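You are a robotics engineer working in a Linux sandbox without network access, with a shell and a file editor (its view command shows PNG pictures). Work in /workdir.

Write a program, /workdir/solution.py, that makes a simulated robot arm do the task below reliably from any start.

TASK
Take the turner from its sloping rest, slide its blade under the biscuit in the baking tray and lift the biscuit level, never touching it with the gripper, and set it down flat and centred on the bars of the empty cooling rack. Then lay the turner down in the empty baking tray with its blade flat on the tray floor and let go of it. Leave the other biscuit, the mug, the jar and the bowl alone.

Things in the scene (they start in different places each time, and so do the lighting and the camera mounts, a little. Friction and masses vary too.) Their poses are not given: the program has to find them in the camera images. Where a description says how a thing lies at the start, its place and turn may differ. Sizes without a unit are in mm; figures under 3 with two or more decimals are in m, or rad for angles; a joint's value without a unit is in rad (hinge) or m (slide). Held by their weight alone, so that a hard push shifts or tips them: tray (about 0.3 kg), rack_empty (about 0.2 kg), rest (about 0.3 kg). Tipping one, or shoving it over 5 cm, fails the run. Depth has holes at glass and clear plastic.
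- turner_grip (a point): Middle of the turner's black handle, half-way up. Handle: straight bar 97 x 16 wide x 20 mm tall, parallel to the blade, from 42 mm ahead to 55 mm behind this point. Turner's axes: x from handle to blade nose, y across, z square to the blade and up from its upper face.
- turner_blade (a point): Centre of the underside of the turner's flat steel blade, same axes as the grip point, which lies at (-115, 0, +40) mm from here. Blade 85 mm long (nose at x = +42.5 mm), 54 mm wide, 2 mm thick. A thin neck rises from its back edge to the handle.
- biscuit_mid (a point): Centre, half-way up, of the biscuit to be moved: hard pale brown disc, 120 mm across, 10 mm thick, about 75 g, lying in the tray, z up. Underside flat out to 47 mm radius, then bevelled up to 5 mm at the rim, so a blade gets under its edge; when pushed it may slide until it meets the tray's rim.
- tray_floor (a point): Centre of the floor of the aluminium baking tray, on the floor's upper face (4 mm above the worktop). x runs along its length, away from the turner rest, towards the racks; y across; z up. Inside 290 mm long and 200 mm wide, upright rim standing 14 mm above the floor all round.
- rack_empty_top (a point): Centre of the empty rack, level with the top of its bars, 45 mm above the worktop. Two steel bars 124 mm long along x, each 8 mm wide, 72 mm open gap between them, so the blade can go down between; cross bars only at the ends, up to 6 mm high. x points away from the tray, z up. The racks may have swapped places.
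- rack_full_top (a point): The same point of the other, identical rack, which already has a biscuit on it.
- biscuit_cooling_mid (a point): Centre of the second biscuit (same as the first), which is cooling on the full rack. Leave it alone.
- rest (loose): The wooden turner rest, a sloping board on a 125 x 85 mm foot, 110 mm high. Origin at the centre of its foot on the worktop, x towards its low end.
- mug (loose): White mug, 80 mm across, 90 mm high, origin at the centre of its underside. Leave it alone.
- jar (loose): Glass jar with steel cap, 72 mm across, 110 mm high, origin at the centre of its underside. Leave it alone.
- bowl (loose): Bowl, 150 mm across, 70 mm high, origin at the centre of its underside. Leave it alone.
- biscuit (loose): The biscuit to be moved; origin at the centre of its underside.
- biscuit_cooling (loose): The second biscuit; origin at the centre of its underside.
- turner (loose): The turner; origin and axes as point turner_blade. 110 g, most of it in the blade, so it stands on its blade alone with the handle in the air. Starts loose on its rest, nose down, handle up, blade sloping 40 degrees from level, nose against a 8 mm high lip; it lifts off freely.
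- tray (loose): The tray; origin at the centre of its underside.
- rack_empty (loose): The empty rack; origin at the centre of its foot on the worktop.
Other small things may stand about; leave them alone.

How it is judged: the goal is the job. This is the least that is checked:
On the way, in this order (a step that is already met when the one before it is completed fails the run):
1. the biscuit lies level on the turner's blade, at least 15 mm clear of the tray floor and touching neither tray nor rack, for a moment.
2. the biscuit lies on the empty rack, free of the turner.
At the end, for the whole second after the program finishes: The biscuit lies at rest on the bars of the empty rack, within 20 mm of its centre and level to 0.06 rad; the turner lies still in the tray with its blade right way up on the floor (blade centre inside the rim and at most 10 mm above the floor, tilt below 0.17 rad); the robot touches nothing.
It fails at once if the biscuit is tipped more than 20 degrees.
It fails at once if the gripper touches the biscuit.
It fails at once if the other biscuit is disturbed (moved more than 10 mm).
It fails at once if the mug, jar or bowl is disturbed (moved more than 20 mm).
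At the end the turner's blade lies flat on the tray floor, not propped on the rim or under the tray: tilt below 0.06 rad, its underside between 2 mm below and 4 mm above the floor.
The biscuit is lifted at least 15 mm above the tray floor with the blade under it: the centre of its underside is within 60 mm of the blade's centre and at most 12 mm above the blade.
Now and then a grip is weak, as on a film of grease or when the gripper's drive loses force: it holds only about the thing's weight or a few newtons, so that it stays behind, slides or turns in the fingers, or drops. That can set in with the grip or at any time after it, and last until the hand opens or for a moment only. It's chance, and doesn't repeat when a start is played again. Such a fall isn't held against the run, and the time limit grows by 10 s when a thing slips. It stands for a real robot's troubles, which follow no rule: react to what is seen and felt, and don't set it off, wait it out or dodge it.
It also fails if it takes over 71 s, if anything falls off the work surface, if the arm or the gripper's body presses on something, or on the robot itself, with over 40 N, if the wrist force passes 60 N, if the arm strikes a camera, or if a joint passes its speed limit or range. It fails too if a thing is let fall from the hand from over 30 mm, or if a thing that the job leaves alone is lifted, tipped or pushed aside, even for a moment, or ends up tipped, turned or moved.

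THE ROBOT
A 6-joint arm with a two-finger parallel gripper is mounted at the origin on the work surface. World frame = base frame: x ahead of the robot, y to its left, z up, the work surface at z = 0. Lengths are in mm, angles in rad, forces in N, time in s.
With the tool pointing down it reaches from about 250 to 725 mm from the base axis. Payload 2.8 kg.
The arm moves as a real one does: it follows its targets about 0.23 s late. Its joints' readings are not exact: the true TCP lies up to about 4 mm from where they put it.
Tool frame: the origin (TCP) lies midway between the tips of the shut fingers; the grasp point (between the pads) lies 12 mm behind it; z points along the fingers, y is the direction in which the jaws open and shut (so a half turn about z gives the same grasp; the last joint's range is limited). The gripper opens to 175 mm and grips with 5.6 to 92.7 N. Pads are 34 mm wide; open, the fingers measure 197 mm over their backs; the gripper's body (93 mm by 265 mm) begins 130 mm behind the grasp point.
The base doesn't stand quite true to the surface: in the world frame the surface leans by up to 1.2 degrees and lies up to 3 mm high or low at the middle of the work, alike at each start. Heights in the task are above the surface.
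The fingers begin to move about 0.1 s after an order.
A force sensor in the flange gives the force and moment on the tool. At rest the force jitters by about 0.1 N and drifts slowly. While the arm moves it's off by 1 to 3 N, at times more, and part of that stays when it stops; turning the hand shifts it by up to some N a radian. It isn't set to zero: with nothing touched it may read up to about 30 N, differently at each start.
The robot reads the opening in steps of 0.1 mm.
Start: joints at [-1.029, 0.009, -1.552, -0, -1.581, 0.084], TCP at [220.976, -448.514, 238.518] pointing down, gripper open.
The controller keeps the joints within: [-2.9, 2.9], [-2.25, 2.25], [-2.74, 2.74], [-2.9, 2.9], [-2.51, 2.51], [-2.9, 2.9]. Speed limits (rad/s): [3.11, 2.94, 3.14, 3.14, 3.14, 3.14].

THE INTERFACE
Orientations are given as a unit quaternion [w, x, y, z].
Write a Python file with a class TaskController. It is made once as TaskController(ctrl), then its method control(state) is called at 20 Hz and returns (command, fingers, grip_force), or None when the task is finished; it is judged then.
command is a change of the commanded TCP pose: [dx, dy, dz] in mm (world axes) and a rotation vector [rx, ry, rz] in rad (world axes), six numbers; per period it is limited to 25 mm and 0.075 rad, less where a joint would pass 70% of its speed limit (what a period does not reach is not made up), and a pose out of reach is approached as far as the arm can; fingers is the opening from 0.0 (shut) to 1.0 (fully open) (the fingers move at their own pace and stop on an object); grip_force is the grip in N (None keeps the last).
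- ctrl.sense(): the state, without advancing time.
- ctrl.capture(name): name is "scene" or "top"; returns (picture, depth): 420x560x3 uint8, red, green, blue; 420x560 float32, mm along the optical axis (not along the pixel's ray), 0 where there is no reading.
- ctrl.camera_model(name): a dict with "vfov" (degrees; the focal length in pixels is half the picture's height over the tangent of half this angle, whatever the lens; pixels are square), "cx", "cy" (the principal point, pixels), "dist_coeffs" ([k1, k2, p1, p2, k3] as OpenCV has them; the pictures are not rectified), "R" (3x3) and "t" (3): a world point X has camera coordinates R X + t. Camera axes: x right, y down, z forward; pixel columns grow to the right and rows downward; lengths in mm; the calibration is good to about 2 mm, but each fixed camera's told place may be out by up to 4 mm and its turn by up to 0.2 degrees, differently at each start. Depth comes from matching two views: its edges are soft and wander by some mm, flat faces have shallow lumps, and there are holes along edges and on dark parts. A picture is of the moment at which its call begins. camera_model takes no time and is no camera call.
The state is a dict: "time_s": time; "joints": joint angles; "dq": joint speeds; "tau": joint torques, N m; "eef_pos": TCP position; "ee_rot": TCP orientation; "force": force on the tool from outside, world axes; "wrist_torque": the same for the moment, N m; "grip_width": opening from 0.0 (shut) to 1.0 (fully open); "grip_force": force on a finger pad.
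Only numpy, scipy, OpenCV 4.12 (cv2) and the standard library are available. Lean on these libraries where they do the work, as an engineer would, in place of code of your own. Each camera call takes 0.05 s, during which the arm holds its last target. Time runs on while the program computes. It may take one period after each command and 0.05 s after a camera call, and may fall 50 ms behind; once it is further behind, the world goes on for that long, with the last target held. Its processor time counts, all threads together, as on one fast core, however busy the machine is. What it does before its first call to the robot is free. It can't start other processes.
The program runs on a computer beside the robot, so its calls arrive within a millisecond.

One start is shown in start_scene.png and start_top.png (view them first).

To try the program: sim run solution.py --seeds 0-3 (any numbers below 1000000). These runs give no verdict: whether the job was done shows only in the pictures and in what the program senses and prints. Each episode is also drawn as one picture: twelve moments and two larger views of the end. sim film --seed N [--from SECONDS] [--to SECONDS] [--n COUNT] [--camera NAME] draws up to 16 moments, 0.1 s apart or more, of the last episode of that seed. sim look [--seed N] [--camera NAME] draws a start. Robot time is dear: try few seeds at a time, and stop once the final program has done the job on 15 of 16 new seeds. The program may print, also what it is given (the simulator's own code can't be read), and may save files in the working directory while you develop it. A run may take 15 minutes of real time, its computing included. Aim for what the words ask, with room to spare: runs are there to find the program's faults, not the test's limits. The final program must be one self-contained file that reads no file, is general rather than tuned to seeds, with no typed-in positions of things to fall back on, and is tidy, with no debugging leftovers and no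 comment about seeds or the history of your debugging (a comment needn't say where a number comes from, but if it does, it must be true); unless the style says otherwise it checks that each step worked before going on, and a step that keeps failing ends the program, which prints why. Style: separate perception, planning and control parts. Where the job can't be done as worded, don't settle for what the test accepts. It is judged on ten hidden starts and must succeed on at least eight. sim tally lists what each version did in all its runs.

View /workdir/start_scene.png

View /workdir/start_top.png

```bash
cd /workdir; ls -la; sim --help; sim run --help; sim film --help; sim look --help; nproc; python3 -c "import matplotlib"
```

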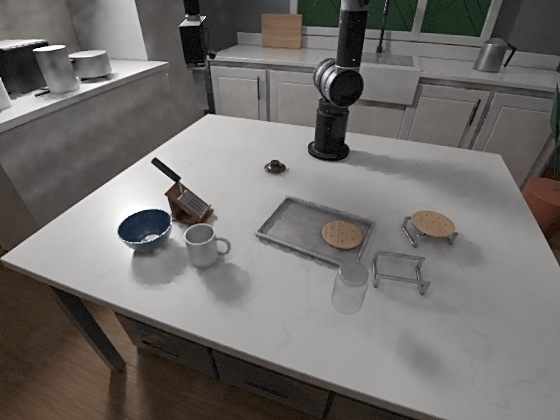

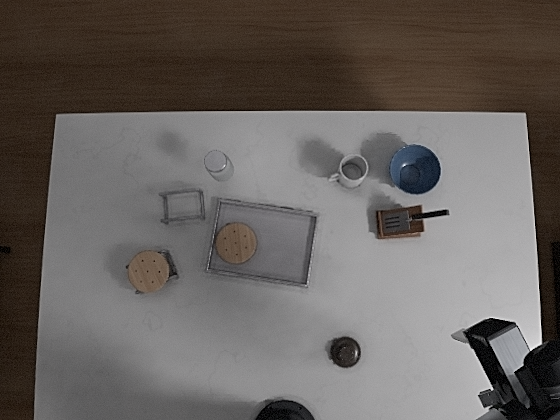

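```text
total 628
drwxr-xr-x  3 agent agent   4096 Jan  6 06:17 .
drwxr-xr-x 23 root  root    4096 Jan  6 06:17 ..
drwxr-xr-x  2 agent agent   4096 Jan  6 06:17 pics
-rw-r--r--  1 agent agent 311090 Jan  1  1970 start_scene.png
-rw-r--r--  1 agent agent 319167 Jan  1  1970 start_top.png
usage: sim [-h] {run,look,film,tally} ...

positional arguments:
  {run,look,film,tally}

options:
  -h, --help            show this help message and exit
usage: sim run [-h] [--seeds SEEDS] [--film] program

positional arguments:
  program

options:
  -h, --help     show this help message and exit
  --seeds SEEDS
  --film
usage: sim film [-h] [--seed SEED] [--from START] [--to STOP] [--n N]
                [--camera CAMERA]

options:
  -h, --help       show this help message and exit
  --seed SEED
  --from START
  --to STOP
  --n N
  --camera CAMERA
usage: sim look [-h] [--seed SEED] [--camera CAMERA]

options:
  -h, --help       show this help message and exit
  --seed SEED
  --camera CAMERA
4
Traceback (most recent call last):
  File "<string>", line 1, in <module>
    import matplotlib
ModuleNotFoundError: No module named 'matplotlib'
```

```bash
cd /workdir; mkdir -p data; cat > grab.py <<'E'
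import numpy as np, pickle, time, os
class TaskController:
    def __init__(s, ctrl):
        s.c=ctrl
    def control(s, st):
        d={'state':st}
        for n in ('top','scene'):
            d[n]=[s.c.capture(n) for _ in range(4)]
            d[n+'_m']=s.c.camera_model(n)
        k=len(os.listdir('/workdir/data'))
        pickle.dump(d,open('/workdir/data/g%d_%d.pkl'%(k,time.time()%1e5),'wb'))
        print(st, d['top_m'], d['scene_m'])
        return None
E
sim run grab.py --seeds 0-0; ls data pics
```

```text
seed 0: ran (1.7 s)
  peaks (forces smoothed over 0.04 s; joint_speed as a share of its limit): {'wrist_N': 0.03, 'joint_speed': 0.0}
  printed:
    {'time_s': 0.0, 'joints': array([-1.02941658e+00,  8.93085307e-03, -1.55296881e+00,  1.19534355e-04,
           -1.58089052e+00,  8.35571646e-02]), 'dq': array([ 5.02749216e-04, -4.66579209e-05, -1.04173390e-03, -6.90239859e-04,
            2.39208496e-04, -8.78543796e-05]), 'tau': array([ 1.33122201e-02, -2.67221041e+01,  2.55928469e+01, -1.23358048e+00,
           -7.03511097e-02,  4.51728593e-03]), 'eef_pos': array([ 220.84172298, -448.21250755,  237.91662305]), 'ee_rot': array([-3.25940158e-04,  8.49116150e-01, -5.28205832e-01, -5.05821184e-04]), 'force': array([  5.93540372,  11.43031752, -19.14721468]), 'wrist_torque': array([ 0.35759111, -0.02385872,  0.09791275]), 'grip_force': 0.0, 'grip_width': 0.9997084714759347} {'vfov': 53.27480877403707, 'cx': 295.02470394250486, 'cy': 215.87299202970254, 'dist_coeffs': array([-0.07660597,  0.        ,  0.        ,  0.        ,  0.        ]), 'R': array([[-0.00592733, -0.99992593,  0.01063015],
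           [-0.98185092,  0.00380439, -0.18961619],
           [ 0.18956171, -0.01156114, -0.98180074]]), 't': array([ -52.41420575,  634.26119585, 1132.38721184])} {'vfov': 71.11024794612644, 'cx': 276.51484979884845, 'cy': 212.18543896082812, 'dist_coeffs': array([-0.04995029,  0.        ,  0.        ,  0.        ,  0.        ]), 'R': array([[-0.3776798 ,  0.92592259, -0.0050333 ],
           [ 0.59900031,  0.24017718, -0.76388059],
           [-0.70608541, -0.29151721, -0.64533798]]), 't': array([ 268.96832417, -278.64143844, 1304.59201252])}
1 run
data:
g0_16259.pkl

pics:
```

```bash
cd /workdir; sim run grab.py --seeds 1-11 | grep -c ran; ls data pics; cat > v.py <<'E'
import pickle,glob,cv2,numpy as np
fs=sorted(glob.glob('data/g*'),key=lambda f:int(f.split('/g')[1].split('_')[0]))
D=[pickle.load(open(f,'rb')) for f in fs]
if __name__=='__main__':
  for n in('top','scene'):
    ims=[d[n][0][0][...,::-1] for d in D]
    cv2.imwrite(n+'_all.png',np.vstack([np.hstack(ims[i:i+3]) for i in range(0,12,3)]))
E
python3 v.py
```

View /workdir/top_all.png

View /workdir/scene_all.png

```text
11
data:
g0_16259.pkl
g10_16310.pkl
g11_16310.pkl
g1_16285.pkl
g2_16286.pkl
g3_16286.pkl
g4_16287.pkl
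g5_16298.pkl
g6_16299.pkl
g7_16300.pkl
g8_16301.pkl
g9_16309.pkl

pics:
```

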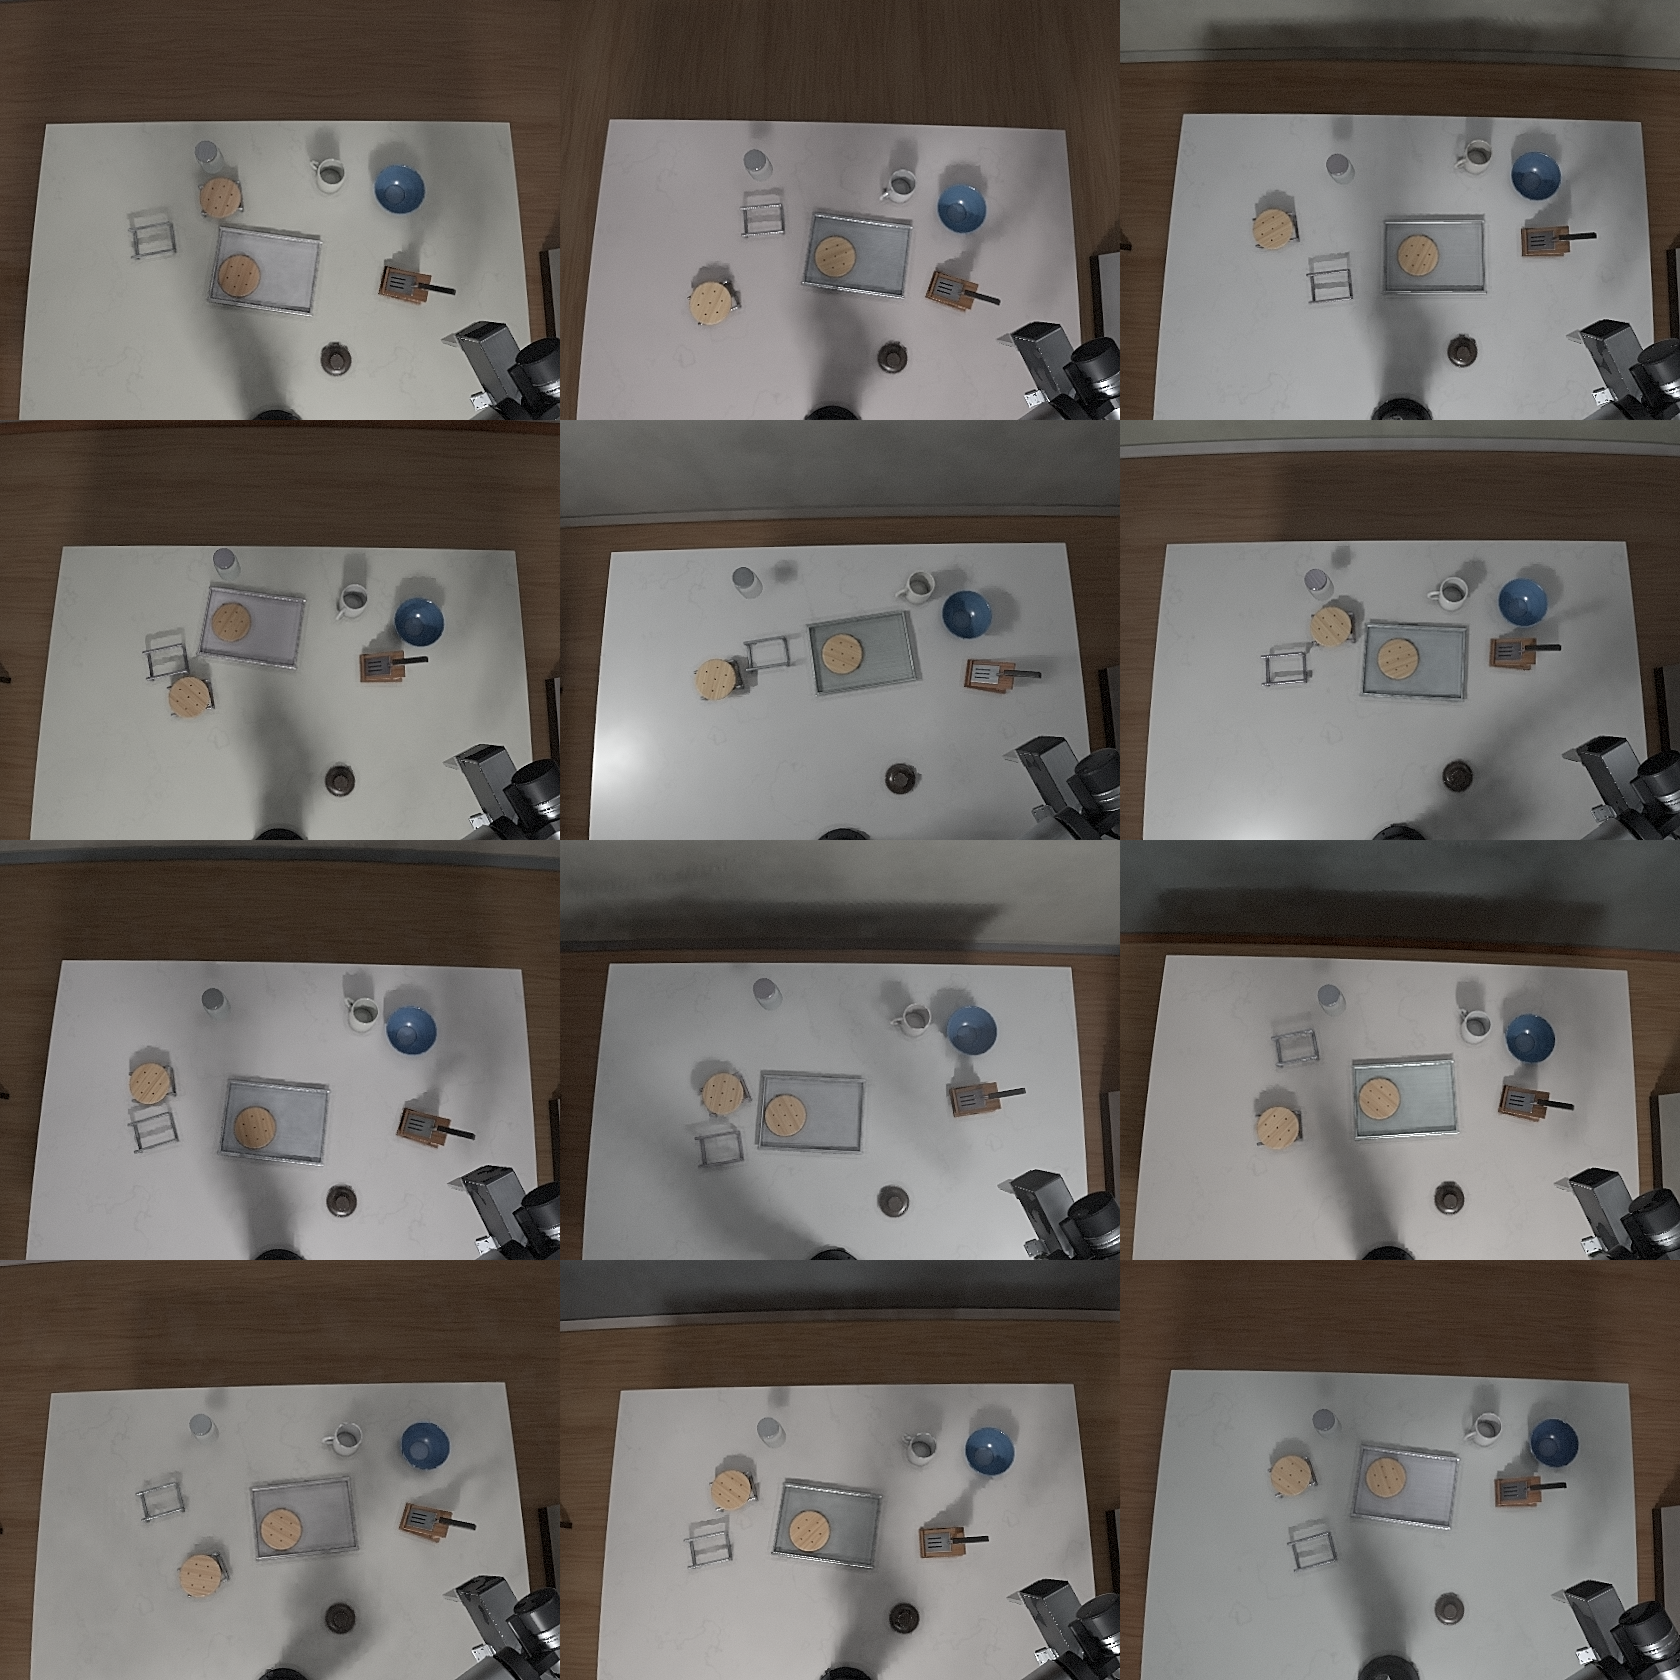

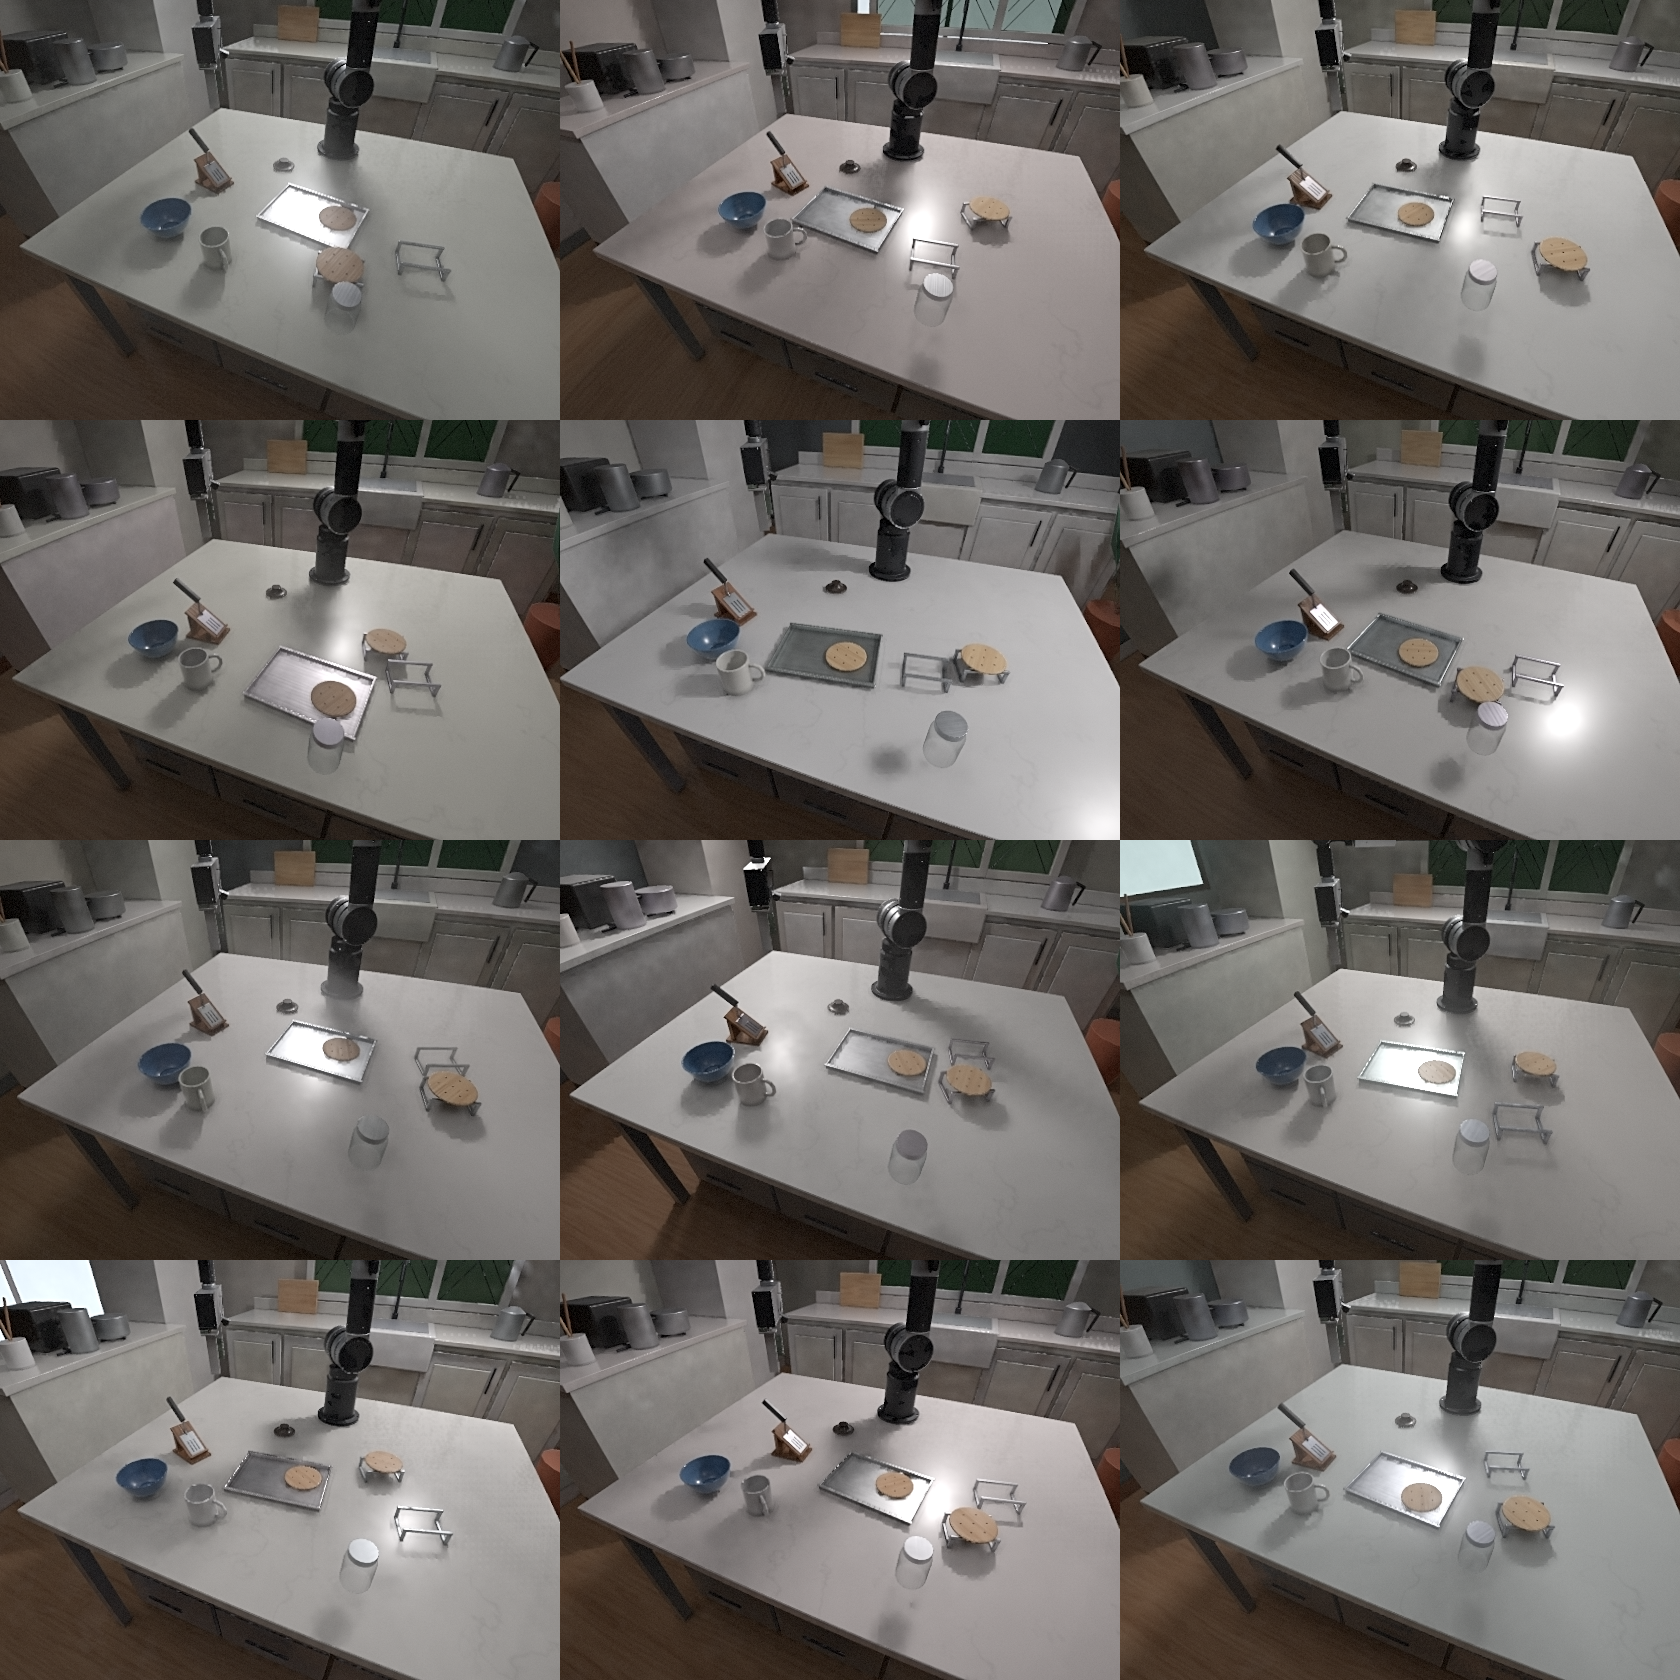

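```bash
cd /workdir; cat > h.py <<'E'
from v import *
def rays(m):
    f=210/np.tan(np.radians(m['vfov'])/2);K=np.array([[f,0,m['cx']],[0,f,m['cy']],[0,0,1]])
    u,v=np.meshgrid(np.arange(560.),np.arange(420.))
    p=cv2.undistortPoints(np.stack([u,v],-1).reshape(-1,1,2),K,m['dist_coeffs']).reshape(420,560,2)
    return np.dstack([p,np.ones((420,560))])
def cloud(d,n,k=None):
    m=d[n+'_m'];Z=np.array([c[1] for c in d[n]]) if k is None else d[n][k][1][None]
    c=(Z>0).sum(0);z=Z.sum(0)/np.maximum(c,1)
    return (rays(m)*z[...,None]-m['t'])@m['R'],c>0
def plane(P,ok):
    s=ok&(P[...,0]>200)&(P[...,0]<800)&(abs(P[...,1])<500)&(abs(P[...,2])<20)
    Q=P[s];A=np.c_[Q[:,:2]-[550,0],np.ones(len(Q))];w=np.ones(len(Q),bool)
    for t in(8,4,3,3):
        c=np.linalg.lstsq(A[w],Q[w,2],rcond=None)[0];r=Q[:,2]-A@c;w=abs(r)<t
    return c,r[w].std()
if __name__=='__main__':
  rows=[]
  for i,d in enumerate(D):
    for n in('top','scene'):
        P,ok=cloud(d,n);c,s=plane(P,ok);print(i,n,c.round(4),s.round(2),(-d[n+'_m']['R'].T@d[n+'_m']['t']).round(),np.median(abs(d[n][0][1]-d[n][1][1])[150:300,150:400]))
        H=P[...,2]-(P[...,0]-550)*c[0]-P[...,1]*c[1]-c[2]
        im=cv2.applyColorMap(np.clip((H+10)*255/70,0,255).astype('u1'),cv2.COLORMAP_TURBO);im[~ok]=0
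        rgb=np.mean([c[0] for c in d[n]],0).astype('u1')[...,::-1]
        if i in(0,3):
            sl=np.s_[120:330,110:480]
            rows.append(cv2.resize(np.hstack([rgb[sl],im[sl]]),None,fx=2.6,fy=2.6,interpolation=cv2.INTER_NEAREST))
  cv2.imwrite('h.png',np.vstack(rows))
E
python3 h.py
```

View /workdir/h.png

```text
0 top [ 0.0084 -0.0077 -3.8474] 1.39 [ 408.  -42. 1233.] 2.5027466
0 scene [ 0.0059 -0.0058  1.2436] 1.19 [1190.  198.  630.] 1.8363953
1 top [ 0.0123 -0.0094 -1.5529] 1.41 [ 402.  -14. 1258.] 2.6157837
1 scene [ 1.0300e-02 -4.2000e-03 -8.5833e+00] 1.14 [1210.  203.  618.] 1.903656
2 top [ 0.009  -0.0113 -4.0152] 1.41 [ 415.  -31. 1260.] 2.5864868
2 scene [ 0.0108 -0.0096 -4.9511] 1.19 [1208.  187.  620.] 1.8532715
3 top [ 0.0087 -0.0092 -6.3878] 1.41 [ 393.  -44. 1259.] 2.6350098
3 scene [ 0.0092 -0.0074 -0.1887] 1.25 [1206.  212.  617.] 1.9233398
4 top [ 8.1000e-03 -5.2000e-03 -5.8427e+00] 1.43 [ 393.  -32. 1255.] 2.6218262
4 scene [ 1.0700e-02 -7.1000e-03 -7.5438e+00] 1.16 [1192.  176.  594.] 1.8406982
5 top [ 0.0091 -0.0081 -3.5866] 1.4 [ 402.  -19. 1246.] 2.5637817
5 scene [ 0.0079 -0.0098 -2.1487] 1.15 [1195.  185.  617.] 1.8374634
6 top [ 0.0104 -0.0096 -4.5671] 1.4 [ 390.  -40. 1239.] 2.567688
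6 scene [ 0.0069 -0.0078 -3.8564] 1.12 [1185.  179.  593.] 1.7824707
7 top [ 0.0091 -0.0119 -4.0075] 1.4 [ 430.  -46. 1248.] 2.5307007
7 scene [ 0.0108 -0.0088 -2.9477] 1.14 [1191.  191.  623.] 1.8652039
8 top [ 0.0087 -0.009  -5.1251] 1.4 [ 424.  -22. 1249.] 2.5708618
8 scene [ 0.0118 -0.0112 -5.6413] 1.18 [1222.  196.  593.] 2.0414734
9 top [ 0.0097 -0.0094 -5.8778] 1.41 [ 401.  -33. 1259.] 2.670227
9 scene [ 0.0109 -0.0053 -4.282 ] 1.15 [1199.  204.  604.] 1.90271
10 top [ 6.3000e-03 -9.2000e-03 -6.5662e+00] 1.41 [ 399.  -39. 1265.] 2.6483765
10 scene [ 0.0076 -0.0086 -5.5894] 1.18 [1185.  214.  617.] 1.8607788
11 top [ 0.0091 -0.0066 -3.3509] 1.41 [ 428.  -39. 1265.] 2.6361084
11 scene [ 0.0118 -0.0075 -2.3781] 1.16 [1193.  201.  615.] 1.7619934
```

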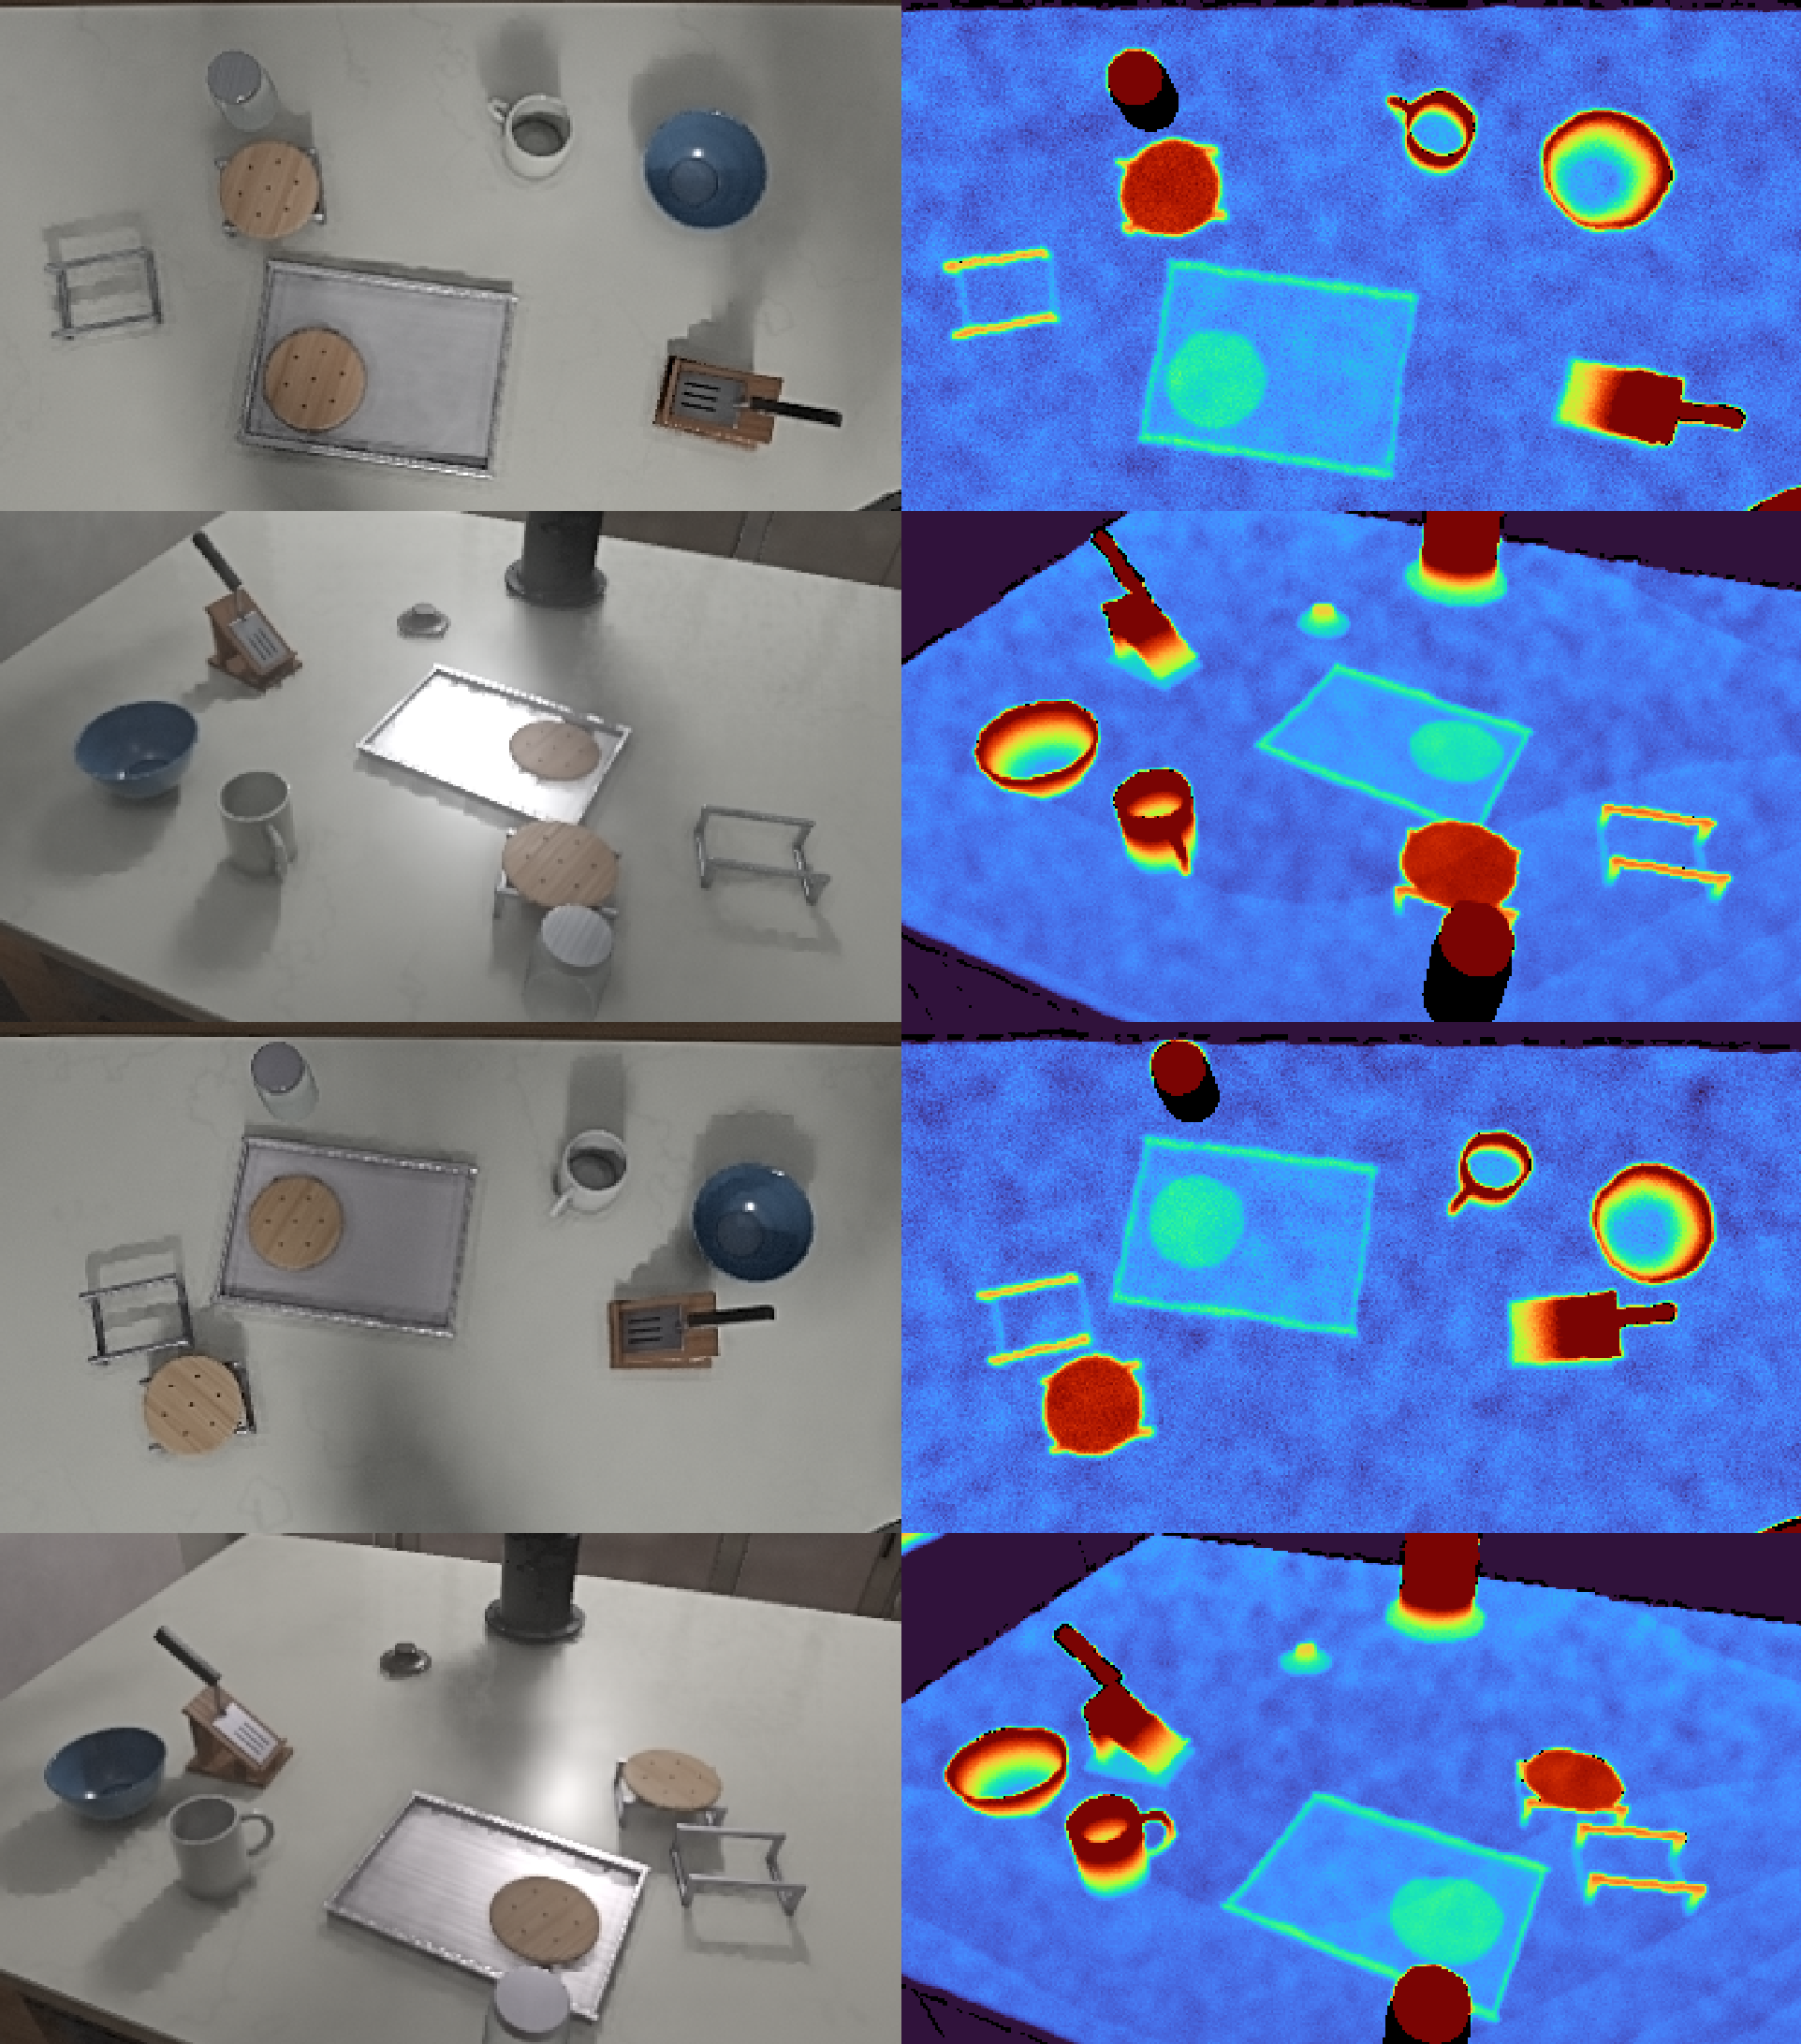

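```bash
cd /workdir; cat > h2.py <<'E'
from h import *
rows=[]
for i in (0,2,4,6,7):
    d=D[i];row=[]
    for n in('top','scene'):
        P,ok=cloud(d,n,0);c,s=plane(P,ok)
        H=P[...,2]-(P[...,0]-550)*c[0]-P[...,1]*c[1]-c[2]
        m=ok&(H>125)&(H<220)&(P[...,0]>380)&(P[...,0]<800)&(P[...,1]<-200)&(P[...,1]>-520)
        v,u=np.nonzero(m);u=int(np.median(u));v=int(np.median(v))
        print(i,n,np.median(P[m],0),m.sum())
        sl=np.s_[v-35:v+35,u-65:u+25] if n=='top' else np.s_[v-20:v+50,u-25:u+55]
        im=cv2.applyColorMap(np.clip((H+10)*255/220,0,255).astype('u1'),cv2.COLORMAP_TURBO);im[~ok]=0
        row+=[d[n][0][0][...,::-1][sl],im[sl]]
        if i==0: print(d[n][0][0][v-6:v+7,u].tolist(),H[v-6:v+7,u].round())
    rows.append(np.hstack(row))
cv2.imwrite('h.png',cv2.resize(np.vstack(rows),None,fx=5,fy=5,interpolation=cv2.INTER_NEAREST))
E
python3 h2.py
```

View /workdir/h.png

```text
0 top [ 424.4469819  -404.85185688  156.41954256] 149
[[174, 168, 160], [184, 179, 173], [155, 152, 147], [0, 0, 0], [21, 20, 19], [31, 30, 30], [17, 17, 16], [12, 11, 10], [100, 99, 96], [162, 161, 156], [168, 167, 162], [160, 159, 153], [158, 157, 150]] [  23.   11.   31.   84.  137.  158.  162.  164.  159.  142. 1237.   38.
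    6.]
0 scene [ 422.09670493 -410.94477883  163.77499169] 125
[[160, 160, 157], [127, 127, 124], [75, 75, 72], [56, 56, 54], [60, 60, 58], [54, 54, 52], [55, 55, 53], [43, 43, 41], [50, 50, 48], [48, 49, 46], [90, 91, 87], [126, 127, 123], [158, 159, 155]] [627. 627. 166. 172. 170. 166. 162. 161. 157. 153. 142. 129. 627.]
2 top [ 550.60102998 -448.29771478  155.2981773 ] 145
2 scene [ 556.39711414 -455.41212313  157.7446003 ] 166
4 top [ 502.7542859  -482.44675225  158.58966032] 173
4 scene [ 510.23146743 -486.28716744  156.13333759] 115
6 top [ 422.14052146 -449.91830029  161.92866372] 232
6 scene [ 423.60519753 -440.3244604   160.6862007 ] 119
7 top [ 527.32507676 -448.85322159  160.73948342] 182
7 scene [ 532.55776887 -442.98173481  157.18819583] 150
```

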